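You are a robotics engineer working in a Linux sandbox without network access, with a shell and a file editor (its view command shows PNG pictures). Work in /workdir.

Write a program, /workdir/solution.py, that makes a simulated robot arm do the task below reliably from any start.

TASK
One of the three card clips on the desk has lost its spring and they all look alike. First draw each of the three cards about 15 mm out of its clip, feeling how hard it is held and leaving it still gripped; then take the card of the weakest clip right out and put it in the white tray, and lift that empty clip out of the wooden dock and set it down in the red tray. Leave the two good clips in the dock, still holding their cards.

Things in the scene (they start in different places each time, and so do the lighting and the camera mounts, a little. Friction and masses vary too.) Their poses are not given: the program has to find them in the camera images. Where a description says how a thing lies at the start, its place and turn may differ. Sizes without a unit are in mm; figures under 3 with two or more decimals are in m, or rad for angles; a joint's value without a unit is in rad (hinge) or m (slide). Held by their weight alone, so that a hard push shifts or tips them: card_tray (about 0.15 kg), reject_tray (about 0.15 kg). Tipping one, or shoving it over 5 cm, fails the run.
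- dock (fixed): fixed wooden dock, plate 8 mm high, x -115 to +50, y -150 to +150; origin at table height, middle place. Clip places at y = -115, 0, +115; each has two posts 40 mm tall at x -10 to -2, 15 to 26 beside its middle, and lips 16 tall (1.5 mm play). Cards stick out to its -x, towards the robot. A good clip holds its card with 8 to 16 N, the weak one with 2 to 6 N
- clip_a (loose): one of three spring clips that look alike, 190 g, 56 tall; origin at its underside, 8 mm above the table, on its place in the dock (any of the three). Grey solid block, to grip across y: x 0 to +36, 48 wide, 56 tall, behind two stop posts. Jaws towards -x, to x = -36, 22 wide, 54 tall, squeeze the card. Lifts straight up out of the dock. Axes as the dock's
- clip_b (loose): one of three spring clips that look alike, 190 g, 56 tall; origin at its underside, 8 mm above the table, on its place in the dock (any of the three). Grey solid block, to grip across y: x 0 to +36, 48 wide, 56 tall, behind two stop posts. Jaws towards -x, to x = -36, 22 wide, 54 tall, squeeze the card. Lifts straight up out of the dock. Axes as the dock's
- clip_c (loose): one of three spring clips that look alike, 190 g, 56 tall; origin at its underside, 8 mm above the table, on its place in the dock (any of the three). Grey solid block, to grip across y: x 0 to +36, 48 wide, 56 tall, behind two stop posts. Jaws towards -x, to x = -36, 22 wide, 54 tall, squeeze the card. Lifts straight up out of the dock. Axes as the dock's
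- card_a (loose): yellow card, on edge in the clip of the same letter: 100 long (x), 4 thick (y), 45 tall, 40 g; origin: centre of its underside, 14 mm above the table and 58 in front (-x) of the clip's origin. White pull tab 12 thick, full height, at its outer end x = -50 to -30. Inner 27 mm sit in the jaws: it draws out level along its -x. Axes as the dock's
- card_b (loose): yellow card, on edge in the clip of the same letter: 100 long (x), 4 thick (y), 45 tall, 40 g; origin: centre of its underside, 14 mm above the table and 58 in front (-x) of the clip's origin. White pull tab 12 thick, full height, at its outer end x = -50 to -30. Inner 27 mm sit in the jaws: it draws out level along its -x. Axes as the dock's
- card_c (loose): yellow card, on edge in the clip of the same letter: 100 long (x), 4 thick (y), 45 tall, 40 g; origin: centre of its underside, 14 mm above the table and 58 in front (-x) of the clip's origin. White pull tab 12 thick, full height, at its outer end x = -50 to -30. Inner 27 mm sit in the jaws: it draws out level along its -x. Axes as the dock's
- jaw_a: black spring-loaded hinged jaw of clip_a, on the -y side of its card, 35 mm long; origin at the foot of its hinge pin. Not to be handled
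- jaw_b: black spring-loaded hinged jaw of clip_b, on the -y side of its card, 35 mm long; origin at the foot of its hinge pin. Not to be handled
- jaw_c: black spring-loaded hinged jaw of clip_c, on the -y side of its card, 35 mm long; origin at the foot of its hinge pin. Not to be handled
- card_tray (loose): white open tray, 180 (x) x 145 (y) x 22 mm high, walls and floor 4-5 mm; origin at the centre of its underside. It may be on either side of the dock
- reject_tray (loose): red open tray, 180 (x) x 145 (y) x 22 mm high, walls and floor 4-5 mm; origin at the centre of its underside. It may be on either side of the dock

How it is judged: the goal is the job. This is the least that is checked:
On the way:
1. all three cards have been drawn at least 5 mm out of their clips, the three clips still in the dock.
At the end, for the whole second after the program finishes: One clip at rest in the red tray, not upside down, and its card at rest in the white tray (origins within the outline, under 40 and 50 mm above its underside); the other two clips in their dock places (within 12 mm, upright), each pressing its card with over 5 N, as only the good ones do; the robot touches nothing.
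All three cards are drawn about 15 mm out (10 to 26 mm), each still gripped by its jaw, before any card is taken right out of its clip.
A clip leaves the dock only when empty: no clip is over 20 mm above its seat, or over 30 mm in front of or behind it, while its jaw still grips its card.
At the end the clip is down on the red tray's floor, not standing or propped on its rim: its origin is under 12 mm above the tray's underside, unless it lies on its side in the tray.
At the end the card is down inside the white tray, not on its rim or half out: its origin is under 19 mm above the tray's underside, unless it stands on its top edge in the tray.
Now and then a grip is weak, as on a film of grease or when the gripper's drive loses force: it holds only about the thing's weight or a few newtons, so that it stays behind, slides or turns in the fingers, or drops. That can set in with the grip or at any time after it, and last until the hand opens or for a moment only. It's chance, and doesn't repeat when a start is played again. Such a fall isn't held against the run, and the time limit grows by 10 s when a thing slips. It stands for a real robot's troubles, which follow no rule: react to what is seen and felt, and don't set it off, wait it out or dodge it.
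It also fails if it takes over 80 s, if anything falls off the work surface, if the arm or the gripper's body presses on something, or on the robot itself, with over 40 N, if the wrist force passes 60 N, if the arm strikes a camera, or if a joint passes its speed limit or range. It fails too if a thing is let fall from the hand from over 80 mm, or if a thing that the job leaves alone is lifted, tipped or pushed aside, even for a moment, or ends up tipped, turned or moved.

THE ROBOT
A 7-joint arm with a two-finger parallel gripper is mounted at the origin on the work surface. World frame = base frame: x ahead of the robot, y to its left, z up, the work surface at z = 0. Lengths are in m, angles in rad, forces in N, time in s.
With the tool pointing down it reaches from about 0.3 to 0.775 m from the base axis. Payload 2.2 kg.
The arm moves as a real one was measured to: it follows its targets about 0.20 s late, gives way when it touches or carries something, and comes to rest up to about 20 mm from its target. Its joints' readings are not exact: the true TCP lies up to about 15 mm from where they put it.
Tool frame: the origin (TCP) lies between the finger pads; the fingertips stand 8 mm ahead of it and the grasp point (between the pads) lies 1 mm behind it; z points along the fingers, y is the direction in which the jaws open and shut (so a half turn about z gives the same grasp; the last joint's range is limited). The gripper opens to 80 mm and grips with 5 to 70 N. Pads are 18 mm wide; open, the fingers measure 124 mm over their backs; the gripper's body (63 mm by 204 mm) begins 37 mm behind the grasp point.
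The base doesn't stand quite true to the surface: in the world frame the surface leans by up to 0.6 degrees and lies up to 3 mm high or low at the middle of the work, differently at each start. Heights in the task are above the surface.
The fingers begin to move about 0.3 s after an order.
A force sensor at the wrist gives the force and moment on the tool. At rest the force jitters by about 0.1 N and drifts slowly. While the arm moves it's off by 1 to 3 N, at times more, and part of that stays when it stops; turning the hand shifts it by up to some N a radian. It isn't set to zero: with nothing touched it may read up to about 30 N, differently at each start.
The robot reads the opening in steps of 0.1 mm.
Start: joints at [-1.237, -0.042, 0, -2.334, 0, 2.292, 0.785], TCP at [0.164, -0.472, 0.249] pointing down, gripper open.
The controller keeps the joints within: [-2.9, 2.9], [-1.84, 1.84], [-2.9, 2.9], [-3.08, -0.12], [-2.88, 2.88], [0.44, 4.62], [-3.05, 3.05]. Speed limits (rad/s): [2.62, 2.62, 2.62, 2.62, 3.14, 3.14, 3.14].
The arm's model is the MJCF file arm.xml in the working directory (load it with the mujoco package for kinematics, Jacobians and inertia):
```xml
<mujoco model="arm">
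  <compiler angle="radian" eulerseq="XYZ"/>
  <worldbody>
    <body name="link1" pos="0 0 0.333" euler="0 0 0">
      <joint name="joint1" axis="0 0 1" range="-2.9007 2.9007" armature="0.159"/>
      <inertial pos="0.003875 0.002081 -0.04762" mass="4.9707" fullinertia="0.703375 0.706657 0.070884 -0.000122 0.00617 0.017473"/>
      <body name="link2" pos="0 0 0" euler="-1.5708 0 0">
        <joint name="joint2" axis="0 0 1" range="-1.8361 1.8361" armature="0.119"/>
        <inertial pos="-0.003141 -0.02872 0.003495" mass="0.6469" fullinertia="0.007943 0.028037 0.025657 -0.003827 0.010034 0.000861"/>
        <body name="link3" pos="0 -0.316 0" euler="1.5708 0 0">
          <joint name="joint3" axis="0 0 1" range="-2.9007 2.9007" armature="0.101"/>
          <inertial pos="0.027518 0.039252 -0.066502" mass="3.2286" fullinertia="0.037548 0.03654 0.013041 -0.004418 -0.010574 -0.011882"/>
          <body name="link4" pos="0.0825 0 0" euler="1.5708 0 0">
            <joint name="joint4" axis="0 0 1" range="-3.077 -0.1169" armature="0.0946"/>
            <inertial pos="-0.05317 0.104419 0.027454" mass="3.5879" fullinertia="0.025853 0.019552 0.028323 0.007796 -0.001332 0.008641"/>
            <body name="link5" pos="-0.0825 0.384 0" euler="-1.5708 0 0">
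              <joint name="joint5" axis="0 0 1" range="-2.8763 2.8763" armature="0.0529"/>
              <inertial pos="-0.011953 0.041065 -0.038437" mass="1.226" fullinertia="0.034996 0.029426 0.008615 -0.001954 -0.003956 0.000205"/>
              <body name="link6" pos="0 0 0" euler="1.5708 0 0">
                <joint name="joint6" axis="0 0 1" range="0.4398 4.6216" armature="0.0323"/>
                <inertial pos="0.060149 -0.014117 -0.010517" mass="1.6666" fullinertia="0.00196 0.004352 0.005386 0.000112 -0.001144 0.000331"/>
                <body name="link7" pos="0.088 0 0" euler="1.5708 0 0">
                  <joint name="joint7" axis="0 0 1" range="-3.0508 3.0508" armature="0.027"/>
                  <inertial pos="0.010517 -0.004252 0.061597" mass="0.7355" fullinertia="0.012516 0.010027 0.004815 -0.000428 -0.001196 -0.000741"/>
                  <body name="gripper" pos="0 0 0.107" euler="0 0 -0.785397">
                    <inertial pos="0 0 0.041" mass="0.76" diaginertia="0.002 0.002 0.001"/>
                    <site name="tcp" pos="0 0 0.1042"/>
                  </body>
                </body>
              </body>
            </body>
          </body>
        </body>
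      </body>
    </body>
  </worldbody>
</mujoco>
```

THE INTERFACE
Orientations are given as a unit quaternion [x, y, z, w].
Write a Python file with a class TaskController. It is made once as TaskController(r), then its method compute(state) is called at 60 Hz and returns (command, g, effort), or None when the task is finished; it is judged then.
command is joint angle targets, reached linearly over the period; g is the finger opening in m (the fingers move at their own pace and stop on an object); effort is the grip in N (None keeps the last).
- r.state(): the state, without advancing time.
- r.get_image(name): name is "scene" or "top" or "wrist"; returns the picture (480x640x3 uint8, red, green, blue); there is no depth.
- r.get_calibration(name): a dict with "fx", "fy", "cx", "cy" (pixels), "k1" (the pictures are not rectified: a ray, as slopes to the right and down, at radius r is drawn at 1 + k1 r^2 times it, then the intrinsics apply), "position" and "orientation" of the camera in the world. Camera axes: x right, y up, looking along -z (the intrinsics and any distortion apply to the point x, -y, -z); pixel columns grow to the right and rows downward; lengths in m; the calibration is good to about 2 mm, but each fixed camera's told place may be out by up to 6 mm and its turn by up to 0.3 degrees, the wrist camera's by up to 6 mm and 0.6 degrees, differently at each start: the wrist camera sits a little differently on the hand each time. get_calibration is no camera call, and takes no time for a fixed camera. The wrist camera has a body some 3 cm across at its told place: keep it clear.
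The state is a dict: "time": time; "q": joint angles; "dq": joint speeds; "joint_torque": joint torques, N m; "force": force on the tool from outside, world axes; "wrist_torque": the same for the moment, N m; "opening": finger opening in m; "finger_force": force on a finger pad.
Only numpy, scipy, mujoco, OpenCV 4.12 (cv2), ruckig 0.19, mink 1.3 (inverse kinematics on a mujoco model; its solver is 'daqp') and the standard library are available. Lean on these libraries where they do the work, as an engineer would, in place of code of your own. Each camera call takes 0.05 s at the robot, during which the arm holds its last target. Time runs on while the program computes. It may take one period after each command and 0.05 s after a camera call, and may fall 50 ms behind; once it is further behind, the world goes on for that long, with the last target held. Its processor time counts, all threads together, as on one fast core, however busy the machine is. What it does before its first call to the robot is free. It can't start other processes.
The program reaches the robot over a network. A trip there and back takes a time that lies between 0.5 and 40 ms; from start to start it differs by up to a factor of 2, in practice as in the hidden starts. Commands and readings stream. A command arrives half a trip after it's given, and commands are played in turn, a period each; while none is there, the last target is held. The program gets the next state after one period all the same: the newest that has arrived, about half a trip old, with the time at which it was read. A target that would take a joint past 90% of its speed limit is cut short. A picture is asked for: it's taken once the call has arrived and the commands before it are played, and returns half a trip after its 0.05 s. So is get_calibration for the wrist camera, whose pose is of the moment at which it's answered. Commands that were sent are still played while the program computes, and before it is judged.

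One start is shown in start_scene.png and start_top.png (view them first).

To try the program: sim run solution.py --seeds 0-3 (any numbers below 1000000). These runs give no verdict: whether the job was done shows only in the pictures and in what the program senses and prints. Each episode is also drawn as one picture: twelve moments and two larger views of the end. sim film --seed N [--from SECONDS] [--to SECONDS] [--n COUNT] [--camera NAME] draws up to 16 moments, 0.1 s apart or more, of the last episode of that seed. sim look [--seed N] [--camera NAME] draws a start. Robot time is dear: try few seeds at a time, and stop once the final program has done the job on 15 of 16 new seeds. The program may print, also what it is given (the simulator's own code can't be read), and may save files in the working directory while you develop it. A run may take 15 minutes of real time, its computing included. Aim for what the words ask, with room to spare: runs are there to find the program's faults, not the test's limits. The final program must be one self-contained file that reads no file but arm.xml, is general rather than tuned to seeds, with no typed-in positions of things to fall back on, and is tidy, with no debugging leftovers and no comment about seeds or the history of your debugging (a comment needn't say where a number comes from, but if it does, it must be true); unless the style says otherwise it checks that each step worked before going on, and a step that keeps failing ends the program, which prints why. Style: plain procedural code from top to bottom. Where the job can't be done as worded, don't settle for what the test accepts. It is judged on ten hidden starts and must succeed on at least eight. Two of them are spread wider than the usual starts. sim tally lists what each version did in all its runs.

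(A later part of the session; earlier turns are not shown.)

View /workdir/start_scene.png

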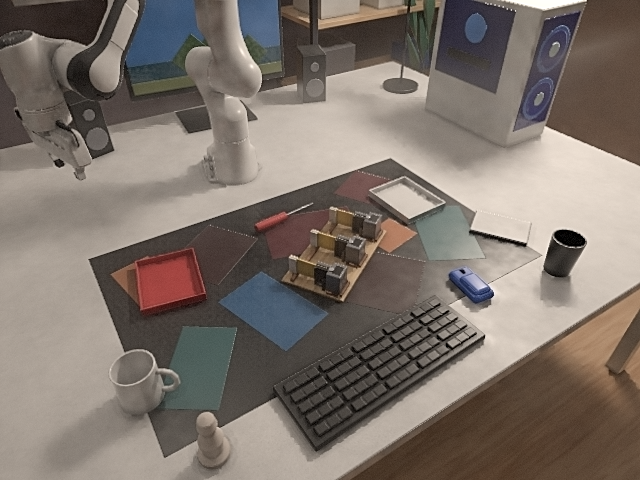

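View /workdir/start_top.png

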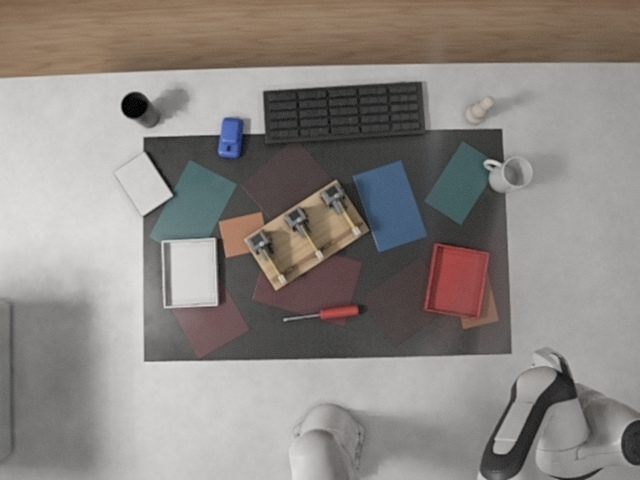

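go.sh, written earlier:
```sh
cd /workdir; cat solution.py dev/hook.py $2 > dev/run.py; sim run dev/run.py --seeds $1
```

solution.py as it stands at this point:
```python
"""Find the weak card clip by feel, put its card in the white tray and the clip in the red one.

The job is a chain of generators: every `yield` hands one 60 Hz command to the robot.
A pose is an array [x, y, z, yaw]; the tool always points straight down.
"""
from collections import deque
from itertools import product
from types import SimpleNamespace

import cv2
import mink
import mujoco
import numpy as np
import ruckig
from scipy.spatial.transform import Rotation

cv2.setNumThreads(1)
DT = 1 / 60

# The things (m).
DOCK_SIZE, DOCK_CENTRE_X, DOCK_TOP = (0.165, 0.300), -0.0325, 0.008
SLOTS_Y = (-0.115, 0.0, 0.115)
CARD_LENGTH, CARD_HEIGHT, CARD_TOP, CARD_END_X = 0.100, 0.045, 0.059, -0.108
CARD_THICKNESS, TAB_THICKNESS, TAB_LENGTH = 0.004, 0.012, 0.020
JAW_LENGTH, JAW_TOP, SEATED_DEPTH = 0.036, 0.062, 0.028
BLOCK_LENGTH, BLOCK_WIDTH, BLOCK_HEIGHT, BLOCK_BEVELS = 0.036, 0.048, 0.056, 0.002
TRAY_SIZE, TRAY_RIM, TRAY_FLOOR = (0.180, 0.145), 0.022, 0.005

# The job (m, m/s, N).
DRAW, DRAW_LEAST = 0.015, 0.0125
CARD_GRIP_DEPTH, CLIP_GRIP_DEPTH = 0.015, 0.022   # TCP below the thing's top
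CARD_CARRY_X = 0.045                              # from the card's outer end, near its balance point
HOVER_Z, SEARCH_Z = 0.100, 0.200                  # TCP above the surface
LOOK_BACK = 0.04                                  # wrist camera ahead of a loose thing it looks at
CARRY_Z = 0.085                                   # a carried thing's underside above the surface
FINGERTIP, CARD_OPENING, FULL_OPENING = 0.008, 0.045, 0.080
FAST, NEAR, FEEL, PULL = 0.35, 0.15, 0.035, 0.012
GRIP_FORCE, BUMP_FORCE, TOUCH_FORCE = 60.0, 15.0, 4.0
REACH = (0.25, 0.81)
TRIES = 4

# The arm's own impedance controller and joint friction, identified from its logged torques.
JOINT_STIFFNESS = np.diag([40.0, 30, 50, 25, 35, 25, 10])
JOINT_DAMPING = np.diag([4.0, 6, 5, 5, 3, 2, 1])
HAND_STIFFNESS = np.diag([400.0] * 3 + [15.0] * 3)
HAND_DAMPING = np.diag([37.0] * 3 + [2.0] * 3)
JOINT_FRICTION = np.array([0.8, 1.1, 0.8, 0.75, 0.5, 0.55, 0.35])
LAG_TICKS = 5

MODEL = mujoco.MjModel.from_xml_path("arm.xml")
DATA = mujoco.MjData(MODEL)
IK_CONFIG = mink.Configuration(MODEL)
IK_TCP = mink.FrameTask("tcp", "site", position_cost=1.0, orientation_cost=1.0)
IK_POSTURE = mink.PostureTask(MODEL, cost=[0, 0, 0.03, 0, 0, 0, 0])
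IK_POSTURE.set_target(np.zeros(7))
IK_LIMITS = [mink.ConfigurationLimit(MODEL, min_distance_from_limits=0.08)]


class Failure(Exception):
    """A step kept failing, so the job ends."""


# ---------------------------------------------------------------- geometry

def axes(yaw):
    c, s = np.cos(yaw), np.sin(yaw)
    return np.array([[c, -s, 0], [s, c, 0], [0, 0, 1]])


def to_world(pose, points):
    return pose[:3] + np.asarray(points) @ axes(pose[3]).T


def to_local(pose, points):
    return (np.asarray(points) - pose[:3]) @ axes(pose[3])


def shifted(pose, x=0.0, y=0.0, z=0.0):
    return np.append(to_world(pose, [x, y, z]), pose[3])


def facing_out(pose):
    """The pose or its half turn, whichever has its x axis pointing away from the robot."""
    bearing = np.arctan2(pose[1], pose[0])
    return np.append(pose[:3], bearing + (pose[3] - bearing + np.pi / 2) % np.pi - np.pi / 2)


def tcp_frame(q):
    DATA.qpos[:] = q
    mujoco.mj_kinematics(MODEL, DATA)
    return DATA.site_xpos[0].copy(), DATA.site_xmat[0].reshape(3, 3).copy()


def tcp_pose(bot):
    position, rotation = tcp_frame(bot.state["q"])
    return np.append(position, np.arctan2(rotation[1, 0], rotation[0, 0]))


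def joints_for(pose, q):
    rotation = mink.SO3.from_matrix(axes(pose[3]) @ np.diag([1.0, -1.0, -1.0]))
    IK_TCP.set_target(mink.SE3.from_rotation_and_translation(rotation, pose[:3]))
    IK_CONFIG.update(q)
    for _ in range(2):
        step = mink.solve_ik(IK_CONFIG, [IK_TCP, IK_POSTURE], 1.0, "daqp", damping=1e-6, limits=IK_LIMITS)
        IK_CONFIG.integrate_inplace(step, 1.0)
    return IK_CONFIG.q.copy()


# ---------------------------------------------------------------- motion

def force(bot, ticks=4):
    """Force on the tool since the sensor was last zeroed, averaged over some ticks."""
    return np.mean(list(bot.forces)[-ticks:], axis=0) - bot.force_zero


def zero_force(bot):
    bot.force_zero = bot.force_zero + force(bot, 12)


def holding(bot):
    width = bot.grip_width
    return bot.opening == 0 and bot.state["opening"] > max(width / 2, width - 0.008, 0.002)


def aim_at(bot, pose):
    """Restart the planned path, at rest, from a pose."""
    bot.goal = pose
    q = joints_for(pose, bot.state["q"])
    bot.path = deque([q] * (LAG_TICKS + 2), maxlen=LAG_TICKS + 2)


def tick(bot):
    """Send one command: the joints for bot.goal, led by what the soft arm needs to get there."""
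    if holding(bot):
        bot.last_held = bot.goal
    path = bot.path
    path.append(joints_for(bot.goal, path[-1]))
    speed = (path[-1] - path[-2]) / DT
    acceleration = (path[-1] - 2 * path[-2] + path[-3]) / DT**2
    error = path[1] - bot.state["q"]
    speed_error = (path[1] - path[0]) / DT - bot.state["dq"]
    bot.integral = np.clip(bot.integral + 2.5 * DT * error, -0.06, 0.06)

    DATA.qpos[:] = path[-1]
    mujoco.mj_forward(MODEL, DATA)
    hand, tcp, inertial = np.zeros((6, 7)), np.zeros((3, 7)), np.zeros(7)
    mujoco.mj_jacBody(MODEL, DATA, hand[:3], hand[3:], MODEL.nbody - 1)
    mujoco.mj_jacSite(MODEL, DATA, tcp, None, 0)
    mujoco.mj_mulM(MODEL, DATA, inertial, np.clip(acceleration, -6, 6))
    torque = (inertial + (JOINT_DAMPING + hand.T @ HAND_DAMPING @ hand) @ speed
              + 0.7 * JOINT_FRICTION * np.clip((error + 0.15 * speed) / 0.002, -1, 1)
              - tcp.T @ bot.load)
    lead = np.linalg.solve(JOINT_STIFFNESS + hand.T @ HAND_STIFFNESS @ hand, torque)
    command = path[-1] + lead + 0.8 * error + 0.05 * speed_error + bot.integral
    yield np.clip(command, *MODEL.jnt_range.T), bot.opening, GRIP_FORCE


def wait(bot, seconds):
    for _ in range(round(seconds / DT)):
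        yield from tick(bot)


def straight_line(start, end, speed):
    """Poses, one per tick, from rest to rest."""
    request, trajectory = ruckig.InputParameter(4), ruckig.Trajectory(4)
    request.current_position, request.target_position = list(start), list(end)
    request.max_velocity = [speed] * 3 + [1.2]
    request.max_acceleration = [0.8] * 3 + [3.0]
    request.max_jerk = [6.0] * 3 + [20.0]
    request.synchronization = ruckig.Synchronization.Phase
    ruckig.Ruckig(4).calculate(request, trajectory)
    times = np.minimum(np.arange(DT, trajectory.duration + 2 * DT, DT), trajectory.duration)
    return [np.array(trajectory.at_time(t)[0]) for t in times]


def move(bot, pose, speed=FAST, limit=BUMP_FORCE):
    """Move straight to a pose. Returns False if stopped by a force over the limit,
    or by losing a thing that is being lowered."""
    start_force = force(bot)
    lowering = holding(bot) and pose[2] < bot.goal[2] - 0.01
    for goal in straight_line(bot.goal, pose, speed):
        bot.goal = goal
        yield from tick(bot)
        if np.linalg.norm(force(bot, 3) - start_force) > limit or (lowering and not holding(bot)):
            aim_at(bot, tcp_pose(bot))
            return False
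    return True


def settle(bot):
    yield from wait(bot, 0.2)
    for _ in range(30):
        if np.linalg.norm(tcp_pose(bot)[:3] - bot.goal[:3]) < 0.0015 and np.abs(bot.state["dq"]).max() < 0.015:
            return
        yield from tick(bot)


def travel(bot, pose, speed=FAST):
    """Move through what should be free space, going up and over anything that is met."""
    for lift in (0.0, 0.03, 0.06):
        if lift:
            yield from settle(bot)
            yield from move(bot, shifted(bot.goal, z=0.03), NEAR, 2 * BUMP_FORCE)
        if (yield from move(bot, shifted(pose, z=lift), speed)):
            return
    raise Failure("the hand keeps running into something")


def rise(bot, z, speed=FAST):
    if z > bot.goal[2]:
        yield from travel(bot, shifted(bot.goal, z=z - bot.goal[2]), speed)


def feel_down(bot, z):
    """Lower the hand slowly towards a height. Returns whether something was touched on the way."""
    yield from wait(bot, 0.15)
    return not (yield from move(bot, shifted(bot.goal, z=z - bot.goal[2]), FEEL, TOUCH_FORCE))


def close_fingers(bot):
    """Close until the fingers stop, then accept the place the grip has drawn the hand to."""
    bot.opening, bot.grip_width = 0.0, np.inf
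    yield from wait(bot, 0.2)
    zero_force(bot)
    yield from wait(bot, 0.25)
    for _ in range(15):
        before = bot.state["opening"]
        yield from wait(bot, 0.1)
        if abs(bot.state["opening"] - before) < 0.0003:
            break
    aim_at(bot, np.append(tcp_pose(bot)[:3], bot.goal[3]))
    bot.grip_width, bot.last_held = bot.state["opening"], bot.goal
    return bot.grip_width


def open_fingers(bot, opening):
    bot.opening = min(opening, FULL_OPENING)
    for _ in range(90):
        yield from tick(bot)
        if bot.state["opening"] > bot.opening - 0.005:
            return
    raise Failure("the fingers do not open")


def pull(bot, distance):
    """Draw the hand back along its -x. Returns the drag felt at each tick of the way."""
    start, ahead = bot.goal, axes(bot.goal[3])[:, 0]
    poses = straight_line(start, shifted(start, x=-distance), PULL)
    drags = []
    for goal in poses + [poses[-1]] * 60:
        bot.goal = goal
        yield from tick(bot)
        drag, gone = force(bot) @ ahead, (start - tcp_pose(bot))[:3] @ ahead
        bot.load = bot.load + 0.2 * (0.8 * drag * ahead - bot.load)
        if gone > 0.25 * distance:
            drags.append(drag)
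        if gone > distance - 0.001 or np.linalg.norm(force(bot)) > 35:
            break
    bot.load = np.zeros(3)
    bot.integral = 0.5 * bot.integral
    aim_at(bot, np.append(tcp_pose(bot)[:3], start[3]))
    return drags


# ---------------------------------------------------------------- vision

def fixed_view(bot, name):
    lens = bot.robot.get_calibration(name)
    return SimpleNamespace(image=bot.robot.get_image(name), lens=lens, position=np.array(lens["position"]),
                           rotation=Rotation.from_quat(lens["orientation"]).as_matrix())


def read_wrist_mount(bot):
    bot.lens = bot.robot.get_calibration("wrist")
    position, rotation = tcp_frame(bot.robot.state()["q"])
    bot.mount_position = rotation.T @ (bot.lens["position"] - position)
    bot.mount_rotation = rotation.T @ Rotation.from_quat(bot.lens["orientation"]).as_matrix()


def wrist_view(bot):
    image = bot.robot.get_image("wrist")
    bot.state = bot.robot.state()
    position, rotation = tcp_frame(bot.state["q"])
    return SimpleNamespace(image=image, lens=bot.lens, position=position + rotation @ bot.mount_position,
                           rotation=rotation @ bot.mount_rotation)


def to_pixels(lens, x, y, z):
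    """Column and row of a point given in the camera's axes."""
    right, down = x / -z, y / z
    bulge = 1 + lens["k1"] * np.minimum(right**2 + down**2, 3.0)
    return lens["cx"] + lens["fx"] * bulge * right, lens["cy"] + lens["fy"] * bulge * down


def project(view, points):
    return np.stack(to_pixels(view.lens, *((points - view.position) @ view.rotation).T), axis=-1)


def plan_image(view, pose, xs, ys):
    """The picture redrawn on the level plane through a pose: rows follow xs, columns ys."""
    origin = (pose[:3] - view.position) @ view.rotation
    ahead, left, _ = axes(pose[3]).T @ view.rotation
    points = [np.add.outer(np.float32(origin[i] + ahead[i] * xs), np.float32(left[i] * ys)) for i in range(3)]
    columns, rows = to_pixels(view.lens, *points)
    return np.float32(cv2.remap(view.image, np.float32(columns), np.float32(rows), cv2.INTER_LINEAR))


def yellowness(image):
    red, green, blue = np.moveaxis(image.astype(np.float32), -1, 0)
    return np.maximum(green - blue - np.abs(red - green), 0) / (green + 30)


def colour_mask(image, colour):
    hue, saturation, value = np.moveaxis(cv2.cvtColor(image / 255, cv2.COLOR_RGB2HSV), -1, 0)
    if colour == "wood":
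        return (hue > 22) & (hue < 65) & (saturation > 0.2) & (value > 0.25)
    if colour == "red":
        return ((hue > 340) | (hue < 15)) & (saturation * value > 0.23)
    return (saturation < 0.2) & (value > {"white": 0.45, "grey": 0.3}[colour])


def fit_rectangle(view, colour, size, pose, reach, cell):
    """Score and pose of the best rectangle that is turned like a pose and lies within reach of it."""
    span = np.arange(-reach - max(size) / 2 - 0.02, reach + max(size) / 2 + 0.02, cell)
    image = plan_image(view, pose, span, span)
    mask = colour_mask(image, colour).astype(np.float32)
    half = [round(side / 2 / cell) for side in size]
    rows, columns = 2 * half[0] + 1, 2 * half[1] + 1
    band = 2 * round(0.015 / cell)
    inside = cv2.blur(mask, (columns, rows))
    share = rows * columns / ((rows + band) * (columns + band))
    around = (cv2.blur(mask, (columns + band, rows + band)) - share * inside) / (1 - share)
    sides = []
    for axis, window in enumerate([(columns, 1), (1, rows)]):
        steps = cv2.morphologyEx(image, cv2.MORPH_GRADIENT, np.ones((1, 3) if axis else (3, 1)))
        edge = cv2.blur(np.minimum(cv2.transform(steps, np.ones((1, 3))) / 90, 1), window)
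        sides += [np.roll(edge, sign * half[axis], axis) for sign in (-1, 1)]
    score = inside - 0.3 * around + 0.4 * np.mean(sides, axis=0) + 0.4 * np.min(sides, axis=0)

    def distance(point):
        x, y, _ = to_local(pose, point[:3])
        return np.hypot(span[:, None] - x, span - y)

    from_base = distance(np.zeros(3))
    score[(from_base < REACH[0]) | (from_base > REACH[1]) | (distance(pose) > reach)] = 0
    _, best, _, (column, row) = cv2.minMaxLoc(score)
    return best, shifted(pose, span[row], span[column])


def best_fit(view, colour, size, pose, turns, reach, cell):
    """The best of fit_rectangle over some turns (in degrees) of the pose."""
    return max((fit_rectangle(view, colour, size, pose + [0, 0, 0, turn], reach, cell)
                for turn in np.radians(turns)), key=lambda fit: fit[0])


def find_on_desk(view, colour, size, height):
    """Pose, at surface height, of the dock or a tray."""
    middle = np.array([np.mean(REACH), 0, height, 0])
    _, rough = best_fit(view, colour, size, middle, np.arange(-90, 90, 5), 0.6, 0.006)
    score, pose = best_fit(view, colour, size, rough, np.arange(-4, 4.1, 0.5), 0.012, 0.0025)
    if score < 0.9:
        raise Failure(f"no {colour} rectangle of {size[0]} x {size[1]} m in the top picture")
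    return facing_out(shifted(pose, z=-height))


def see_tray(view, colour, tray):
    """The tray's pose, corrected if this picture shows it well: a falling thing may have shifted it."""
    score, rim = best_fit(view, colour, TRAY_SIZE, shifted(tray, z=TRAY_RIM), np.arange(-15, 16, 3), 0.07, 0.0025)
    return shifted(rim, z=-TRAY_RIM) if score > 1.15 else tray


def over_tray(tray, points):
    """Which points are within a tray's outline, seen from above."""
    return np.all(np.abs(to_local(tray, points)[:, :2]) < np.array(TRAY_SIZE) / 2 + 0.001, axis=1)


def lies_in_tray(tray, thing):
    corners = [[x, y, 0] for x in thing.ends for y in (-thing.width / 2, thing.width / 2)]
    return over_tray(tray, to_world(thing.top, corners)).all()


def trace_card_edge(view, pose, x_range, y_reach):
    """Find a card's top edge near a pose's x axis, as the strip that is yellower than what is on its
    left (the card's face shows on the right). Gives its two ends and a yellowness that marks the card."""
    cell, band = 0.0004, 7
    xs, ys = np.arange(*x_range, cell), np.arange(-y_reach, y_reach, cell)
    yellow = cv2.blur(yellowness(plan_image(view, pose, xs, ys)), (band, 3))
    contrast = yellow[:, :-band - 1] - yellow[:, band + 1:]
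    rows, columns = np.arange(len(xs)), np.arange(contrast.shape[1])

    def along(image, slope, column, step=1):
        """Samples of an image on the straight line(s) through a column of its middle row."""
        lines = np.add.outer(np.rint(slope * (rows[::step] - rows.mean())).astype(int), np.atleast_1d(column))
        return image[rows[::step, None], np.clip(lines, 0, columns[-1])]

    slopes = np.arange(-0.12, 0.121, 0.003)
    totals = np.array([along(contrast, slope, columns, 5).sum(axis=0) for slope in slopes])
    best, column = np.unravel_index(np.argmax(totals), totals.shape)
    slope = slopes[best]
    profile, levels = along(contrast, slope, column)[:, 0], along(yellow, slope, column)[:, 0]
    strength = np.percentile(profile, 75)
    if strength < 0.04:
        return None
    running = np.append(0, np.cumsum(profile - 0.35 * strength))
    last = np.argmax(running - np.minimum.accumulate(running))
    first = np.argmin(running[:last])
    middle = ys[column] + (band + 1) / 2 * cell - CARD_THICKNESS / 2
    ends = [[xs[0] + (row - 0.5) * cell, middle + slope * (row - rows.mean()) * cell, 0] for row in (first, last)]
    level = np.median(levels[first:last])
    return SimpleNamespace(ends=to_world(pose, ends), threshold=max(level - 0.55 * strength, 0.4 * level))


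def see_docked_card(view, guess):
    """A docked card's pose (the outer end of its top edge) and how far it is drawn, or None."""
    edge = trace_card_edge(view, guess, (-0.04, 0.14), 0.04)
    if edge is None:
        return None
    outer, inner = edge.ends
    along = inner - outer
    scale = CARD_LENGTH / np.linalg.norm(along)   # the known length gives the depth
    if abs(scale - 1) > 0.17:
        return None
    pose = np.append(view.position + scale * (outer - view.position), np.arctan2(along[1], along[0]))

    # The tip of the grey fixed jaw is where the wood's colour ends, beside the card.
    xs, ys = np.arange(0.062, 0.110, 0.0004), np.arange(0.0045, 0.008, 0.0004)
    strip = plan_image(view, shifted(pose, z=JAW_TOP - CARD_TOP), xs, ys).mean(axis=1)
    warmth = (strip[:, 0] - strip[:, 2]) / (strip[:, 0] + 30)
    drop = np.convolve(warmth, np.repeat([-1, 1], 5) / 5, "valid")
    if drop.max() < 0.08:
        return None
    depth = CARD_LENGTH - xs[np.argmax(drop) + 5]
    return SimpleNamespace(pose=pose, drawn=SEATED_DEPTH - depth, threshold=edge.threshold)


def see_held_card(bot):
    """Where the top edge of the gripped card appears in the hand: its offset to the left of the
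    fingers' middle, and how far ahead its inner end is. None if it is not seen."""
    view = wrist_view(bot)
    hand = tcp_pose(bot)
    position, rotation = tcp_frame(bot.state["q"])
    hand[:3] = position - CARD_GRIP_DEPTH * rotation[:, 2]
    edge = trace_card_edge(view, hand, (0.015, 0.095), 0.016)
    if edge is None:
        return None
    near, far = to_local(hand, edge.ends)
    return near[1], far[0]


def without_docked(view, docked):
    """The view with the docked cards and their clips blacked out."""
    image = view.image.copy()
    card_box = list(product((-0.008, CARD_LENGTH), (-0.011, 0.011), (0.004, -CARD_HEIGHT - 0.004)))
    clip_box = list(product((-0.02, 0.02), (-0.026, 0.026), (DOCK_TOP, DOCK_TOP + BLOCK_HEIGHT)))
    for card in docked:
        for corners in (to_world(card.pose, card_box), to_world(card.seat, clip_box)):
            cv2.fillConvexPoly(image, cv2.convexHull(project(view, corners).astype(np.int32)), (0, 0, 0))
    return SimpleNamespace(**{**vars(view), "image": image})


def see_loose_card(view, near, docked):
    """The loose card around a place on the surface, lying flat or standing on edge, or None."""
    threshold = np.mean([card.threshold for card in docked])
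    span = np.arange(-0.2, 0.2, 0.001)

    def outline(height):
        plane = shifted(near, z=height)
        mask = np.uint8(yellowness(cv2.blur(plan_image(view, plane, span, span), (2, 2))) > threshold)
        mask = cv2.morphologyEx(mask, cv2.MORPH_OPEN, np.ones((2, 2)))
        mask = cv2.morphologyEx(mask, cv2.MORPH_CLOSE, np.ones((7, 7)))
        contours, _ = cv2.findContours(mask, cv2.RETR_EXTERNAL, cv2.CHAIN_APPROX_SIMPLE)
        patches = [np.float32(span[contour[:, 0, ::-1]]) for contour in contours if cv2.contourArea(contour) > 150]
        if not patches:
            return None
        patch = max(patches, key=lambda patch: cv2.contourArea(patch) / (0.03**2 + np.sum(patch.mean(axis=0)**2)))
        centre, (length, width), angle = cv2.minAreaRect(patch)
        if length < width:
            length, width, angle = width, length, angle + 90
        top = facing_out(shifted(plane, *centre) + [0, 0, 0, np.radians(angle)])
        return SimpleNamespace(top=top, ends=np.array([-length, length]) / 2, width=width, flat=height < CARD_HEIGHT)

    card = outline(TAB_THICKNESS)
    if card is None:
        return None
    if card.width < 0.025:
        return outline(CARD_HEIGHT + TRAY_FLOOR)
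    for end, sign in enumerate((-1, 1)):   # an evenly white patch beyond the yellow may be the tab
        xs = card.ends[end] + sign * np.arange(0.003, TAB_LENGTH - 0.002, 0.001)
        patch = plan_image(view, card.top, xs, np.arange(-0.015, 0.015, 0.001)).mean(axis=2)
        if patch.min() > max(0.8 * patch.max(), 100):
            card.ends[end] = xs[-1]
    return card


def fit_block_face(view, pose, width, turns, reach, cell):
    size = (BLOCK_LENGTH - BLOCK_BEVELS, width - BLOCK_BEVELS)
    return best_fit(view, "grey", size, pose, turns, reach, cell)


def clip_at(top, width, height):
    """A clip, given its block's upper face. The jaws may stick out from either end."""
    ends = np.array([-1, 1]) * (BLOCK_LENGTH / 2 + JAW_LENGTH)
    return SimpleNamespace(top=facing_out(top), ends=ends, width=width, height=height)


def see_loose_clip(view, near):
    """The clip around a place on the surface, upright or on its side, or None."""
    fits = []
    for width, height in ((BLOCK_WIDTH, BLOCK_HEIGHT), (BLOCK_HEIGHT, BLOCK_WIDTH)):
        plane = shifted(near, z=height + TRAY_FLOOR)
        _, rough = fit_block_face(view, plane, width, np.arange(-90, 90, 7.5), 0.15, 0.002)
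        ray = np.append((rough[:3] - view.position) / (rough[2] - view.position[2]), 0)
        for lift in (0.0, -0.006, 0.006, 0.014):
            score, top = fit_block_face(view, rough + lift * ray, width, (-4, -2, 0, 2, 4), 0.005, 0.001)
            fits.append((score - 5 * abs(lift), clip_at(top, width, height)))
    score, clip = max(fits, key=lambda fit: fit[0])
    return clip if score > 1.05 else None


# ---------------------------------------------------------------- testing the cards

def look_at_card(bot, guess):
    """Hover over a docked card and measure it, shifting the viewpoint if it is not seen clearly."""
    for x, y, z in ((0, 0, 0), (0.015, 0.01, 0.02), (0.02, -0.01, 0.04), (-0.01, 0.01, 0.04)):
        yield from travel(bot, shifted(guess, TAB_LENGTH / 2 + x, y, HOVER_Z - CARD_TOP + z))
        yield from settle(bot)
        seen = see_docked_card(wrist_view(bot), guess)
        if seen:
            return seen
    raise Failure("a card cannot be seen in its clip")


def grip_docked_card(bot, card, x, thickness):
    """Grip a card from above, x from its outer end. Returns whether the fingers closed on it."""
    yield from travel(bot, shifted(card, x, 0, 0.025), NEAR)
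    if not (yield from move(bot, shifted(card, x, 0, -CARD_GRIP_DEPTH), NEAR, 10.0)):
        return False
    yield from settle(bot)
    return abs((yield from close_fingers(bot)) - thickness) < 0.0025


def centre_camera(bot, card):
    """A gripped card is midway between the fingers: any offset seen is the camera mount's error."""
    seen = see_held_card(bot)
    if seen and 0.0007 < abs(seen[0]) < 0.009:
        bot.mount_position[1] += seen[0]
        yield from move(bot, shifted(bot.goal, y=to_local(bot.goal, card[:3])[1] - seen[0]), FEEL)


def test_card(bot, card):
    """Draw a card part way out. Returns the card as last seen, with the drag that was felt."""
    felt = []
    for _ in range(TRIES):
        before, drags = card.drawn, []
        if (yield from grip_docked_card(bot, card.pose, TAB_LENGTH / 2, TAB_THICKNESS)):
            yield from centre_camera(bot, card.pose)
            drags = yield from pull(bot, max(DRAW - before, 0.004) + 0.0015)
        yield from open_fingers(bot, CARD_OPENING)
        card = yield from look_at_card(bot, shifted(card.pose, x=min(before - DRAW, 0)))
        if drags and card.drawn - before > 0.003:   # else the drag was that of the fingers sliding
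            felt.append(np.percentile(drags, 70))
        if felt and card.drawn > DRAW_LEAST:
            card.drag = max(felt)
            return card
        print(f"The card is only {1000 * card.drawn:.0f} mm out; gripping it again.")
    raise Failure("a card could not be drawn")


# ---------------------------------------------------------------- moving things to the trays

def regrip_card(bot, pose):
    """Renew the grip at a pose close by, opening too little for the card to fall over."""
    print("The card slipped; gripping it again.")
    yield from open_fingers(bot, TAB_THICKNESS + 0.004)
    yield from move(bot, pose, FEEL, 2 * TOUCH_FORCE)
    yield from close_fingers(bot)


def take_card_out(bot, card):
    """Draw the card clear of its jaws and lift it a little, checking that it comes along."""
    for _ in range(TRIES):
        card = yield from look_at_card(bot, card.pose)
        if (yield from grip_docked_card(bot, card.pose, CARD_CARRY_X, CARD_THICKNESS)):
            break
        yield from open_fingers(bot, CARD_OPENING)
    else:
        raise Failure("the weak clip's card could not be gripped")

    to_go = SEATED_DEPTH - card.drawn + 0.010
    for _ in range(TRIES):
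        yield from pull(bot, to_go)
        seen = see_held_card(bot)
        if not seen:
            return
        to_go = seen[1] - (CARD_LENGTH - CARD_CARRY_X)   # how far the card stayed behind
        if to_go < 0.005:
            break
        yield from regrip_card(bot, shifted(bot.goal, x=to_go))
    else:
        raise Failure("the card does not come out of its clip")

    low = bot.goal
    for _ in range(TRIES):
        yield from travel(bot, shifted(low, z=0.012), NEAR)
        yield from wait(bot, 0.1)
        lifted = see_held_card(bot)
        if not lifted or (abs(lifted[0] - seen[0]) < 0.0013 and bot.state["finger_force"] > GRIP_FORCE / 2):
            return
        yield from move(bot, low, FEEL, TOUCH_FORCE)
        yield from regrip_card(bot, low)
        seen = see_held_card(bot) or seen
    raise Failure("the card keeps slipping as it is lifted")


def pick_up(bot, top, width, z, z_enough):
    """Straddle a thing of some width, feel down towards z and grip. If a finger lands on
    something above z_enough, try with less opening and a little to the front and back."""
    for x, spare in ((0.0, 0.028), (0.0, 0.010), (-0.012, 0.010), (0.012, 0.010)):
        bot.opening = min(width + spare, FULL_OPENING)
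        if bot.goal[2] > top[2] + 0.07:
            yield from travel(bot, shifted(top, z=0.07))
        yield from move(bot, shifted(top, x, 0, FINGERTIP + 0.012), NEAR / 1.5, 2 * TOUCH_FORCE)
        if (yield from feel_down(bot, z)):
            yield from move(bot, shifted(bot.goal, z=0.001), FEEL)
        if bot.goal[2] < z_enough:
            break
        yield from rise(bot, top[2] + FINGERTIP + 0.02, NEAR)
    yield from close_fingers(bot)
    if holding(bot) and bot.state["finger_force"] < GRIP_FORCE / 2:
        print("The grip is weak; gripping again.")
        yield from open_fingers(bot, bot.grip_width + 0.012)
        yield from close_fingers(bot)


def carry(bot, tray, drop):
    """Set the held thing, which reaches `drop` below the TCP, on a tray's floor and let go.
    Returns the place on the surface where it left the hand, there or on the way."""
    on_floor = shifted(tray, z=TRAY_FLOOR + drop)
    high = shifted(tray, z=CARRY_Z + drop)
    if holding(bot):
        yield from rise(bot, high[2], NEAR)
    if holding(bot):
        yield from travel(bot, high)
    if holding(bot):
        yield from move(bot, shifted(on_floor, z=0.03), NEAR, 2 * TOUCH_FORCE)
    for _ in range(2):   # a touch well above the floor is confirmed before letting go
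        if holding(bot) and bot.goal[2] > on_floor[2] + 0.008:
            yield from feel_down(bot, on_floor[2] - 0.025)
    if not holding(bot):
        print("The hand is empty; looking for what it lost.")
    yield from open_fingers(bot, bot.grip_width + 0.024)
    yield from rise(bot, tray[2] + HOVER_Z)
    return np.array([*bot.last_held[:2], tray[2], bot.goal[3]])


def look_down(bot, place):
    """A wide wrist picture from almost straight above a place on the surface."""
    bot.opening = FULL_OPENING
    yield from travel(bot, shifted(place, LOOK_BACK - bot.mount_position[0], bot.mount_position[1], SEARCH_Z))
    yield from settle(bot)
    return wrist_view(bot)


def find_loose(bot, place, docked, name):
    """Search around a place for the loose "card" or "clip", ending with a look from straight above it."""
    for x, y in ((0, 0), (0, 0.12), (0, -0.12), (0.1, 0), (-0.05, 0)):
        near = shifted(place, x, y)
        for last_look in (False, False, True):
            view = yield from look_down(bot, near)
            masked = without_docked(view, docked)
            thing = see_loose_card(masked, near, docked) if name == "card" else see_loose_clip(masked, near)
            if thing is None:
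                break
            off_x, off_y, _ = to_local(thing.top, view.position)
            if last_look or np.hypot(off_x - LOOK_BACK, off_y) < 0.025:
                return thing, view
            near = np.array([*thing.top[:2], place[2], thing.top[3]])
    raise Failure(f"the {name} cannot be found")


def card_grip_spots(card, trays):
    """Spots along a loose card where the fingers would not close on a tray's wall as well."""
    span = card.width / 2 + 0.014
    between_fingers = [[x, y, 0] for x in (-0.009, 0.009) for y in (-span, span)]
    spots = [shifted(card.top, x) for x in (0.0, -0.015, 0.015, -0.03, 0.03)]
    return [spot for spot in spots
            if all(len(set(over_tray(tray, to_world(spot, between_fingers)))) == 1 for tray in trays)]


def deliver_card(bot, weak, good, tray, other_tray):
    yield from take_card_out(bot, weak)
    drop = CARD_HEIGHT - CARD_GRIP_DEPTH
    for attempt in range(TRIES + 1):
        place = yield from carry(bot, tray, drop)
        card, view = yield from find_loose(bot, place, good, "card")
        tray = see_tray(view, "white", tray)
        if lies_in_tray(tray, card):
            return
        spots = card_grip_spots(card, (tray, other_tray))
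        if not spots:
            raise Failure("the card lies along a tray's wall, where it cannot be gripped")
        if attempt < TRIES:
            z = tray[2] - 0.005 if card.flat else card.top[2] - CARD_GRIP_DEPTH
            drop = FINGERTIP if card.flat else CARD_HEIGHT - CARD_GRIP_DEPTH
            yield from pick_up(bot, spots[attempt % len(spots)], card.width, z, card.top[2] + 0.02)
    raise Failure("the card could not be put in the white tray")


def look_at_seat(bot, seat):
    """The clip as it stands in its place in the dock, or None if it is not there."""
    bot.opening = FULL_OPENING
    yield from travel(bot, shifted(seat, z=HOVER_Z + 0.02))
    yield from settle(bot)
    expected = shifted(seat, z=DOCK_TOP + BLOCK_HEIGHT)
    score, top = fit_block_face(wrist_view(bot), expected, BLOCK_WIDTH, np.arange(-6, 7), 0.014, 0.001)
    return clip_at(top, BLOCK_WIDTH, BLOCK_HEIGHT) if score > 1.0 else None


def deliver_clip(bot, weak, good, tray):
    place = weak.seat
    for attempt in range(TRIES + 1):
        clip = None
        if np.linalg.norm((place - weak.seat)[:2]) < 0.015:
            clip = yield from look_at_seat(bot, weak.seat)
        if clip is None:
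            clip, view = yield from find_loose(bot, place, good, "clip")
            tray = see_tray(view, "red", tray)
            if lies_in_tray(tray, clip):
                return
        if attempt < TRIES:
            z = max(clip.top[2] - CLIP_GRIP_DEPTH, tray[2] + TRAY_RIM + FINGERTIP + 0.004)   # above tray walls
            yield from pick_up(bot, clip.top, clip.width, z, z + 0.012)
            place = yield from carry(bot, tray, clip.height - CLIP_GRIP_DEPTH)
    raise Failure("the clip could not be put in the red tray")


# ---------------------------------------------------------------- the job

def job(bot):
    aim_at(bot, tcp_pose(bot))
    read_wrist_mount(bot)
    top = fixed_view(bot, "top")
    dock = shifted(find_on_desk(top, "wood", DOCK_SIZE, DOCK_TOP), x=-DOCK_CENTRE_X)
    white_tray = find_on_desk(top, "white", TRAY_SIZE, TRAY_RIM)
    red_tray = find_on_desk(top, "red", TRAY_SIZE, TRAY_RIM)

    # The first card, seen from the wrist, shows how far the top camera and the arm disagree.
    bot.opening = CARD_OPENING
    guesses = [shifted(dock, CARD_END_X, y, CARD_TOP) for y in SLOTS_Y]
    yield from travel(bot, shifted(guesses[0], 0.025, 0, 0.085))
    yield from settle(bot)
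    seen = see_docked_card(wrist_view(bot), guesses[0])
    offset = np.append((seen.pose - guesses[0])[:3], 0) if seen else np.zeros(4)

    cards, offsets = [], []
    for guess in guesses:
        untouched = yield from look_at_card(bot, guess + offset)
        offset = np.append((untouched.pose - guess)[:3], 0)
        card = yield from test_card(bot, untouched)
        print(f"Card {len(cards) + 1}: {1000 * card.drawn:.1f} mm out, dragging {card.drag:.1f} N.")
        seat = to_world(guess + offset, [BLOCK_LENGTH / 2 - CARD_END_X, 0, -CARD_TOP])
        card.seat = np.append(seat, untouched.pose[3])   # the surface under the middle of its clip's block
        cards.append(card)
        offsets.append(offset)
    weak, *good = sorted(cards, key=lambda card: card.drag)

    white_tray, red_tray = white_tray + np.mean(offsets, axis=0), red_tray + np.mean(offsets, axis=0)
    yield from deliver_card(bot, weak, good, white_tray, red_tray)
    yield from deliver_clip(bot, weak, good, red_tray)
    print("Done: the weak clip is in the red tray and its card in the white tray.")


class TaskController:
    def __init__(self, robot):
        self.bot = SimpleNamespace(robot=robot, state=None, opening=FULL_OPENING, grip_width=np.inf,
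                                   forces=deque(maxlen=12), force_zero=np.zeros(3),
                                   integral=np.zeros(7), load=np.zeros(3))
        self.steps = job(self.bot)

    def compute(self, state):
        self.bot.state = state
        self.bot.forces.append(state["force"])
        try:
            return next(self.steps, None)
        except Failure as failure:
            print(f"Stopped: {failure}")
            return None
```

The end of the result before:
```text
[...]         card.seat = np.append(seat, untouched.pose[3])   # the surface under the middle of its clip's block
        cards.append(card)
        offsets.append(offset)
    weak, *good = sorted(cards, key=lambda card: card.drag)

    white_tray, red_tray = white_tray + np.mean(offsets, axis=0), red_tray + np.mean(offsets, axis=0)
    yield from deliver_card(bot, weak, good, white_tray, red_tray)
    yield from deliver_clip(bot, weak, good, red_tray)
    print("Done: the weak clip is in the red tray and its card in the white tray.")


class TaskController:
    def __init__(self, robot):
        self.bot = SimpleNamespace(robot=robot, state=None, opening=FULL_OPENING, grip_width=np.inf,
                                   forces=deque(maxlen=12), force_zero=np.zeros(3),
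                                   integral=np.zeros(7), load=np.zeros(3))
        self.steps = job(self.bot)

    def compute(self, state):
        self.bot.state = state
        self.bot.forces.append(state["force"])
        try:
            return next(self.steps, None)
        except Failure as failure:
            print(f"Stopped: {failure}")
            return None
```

```bash
cd /workdir; python - <<'E'
s=open('solution.py').read()
s=s.replace("# The arm's own impedance controller and joint friction, identified from its logged torques.","# An approximate model of the arm's own impedance controller, joint friction and delay.")
s=s.replace('''def holding(bot):
''','''def holding(bot):
    """Whether the closed fingers are still held apart by what they gripped."""
''')
s=s.replace('''    bot.load = np.zeros(3)
    bot.integral = 0.5''','''    bot.load = np.zeros(3)   # stop pulling, so that the card stays where it is
    bot.integral = 0.5''')
s=s.replace('''    running = np.append(0, np.cumsum(profile - 0.35 * strength))
''','''    running = np.append(0, np.cumsum(profile - 0.35 * strength))   # its greatest rise spans the edge
''')
s=s.replace("LOOK_BACK = 0.04                                  # wrist camera ahead of a loose thing it looks at","LOOK_BACK = 0.04                                  # how far the wrist camera stands beyond a loose thing")
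s=s.replace('''def deliver_card(bot, weak, good, tray, other_tray):
''','''def deliver_card(bot, weak, good, tray, other_tray):
    """Move the weak clip's card to its tray, picking it up again until it is seen lying there."""
''').replace('''def deliver_clip(bot, weak, good, tray):
''','''def deliver_clip(bot, weak, good, tray):
    """Move the empty clip to its tray, picking it up again until it is seen lying there."""
''')
open('solution.py','w').write(s)
E
bash dev/go.sh 12-14 dev/inject.py
```

```text
seed 12: ran (48.13 s, 1.23 s of it while the program computed)
  peaks (forces smoothed over 0.04 s; joint_speed as a share of its limit): {'wrist_N': 6.6, 'joint_speed': 0.41}
  printed:
    Card 1: -0.4 mm out, dragging 0.2 N.
    Card 2: -0.4 mm out, dragging 0.4 N.
    Card 3: -0.0 mm out, dragging 0.4 N.
    LOOSE GRIP after 2.0
    The card slipped; gripping it again.
    INJECT 0.88 18.6
    The hand is empty; looking for what it lost.
    INJECT 0.84 27.8
    The hand is empty; looking for what it lost.
    Done: the weak clip is in the red tray and its card in the white tray.
    log 2467
seed 13: ran (63.9 s, 1.07 s of it while the program computed)
  peaks (forces smoothed over 0.04 s; joint_speed as a share of its limit): {'wrist_N': 9.83, 'joint_speed': 0.48}
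  printed:
    Card 1: 0.4 mm out, dragging 0.2 N.
    Card 2: 0.4 mm out, dragging 0.8 N.
    Card 3: 0.4 mm out, dragging 0.4 N.
    LOOSE GRIP after 0.0
    The card slipped; gripping it again.
    INJECT 0.62 18.2
    The hand is empty; looking for what it lost.
    INJECT 0.28 40.2
    The hand is empty; looking for what it lost.
    The hand is empty; looking for what it lost.
    Done: the weak clip is in the red tray and its card in the white tray.
    log 7619
seed 14: ran (53.39 s, 0.47 s of it while the program computed)
  peaks (forces smoothed over 0.04 s; joint_speed as a share of its limit): {'wrist_N': 7.89, 'joint_speed': 0.48}
  printed:
    Card 1: 0.4 mm out, dragging 0.2 N.
    Card 2: -0.0 mm out, dragging 0.7 N.
    Card 3: -0.0 mm out, dragging 0.0 N.
    LOOSE GRIP after 2.6
    The card slipped; gripping it again.
    The card slipped; gripping it again.
    INJECT 0.31 19.0
    The hand is empty; looking for what it lost.
    The hand is empty; looking for what it lost.
    The hand is empty; looking for what it lost.
    The hand is empty; looking for what it lost.
    The hand is empty; looking for what it lost.
    Stopped: the card could not be put in the white tray
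    log 2480
seed 12 drawn, picture: /workdir/pics/film_20_12.png
seed 13 drawn, picture: /workdir/pics/film_20_13.png
seed 14 drawn, picture: /workdir/pics/film_20_14.png
3 run
```

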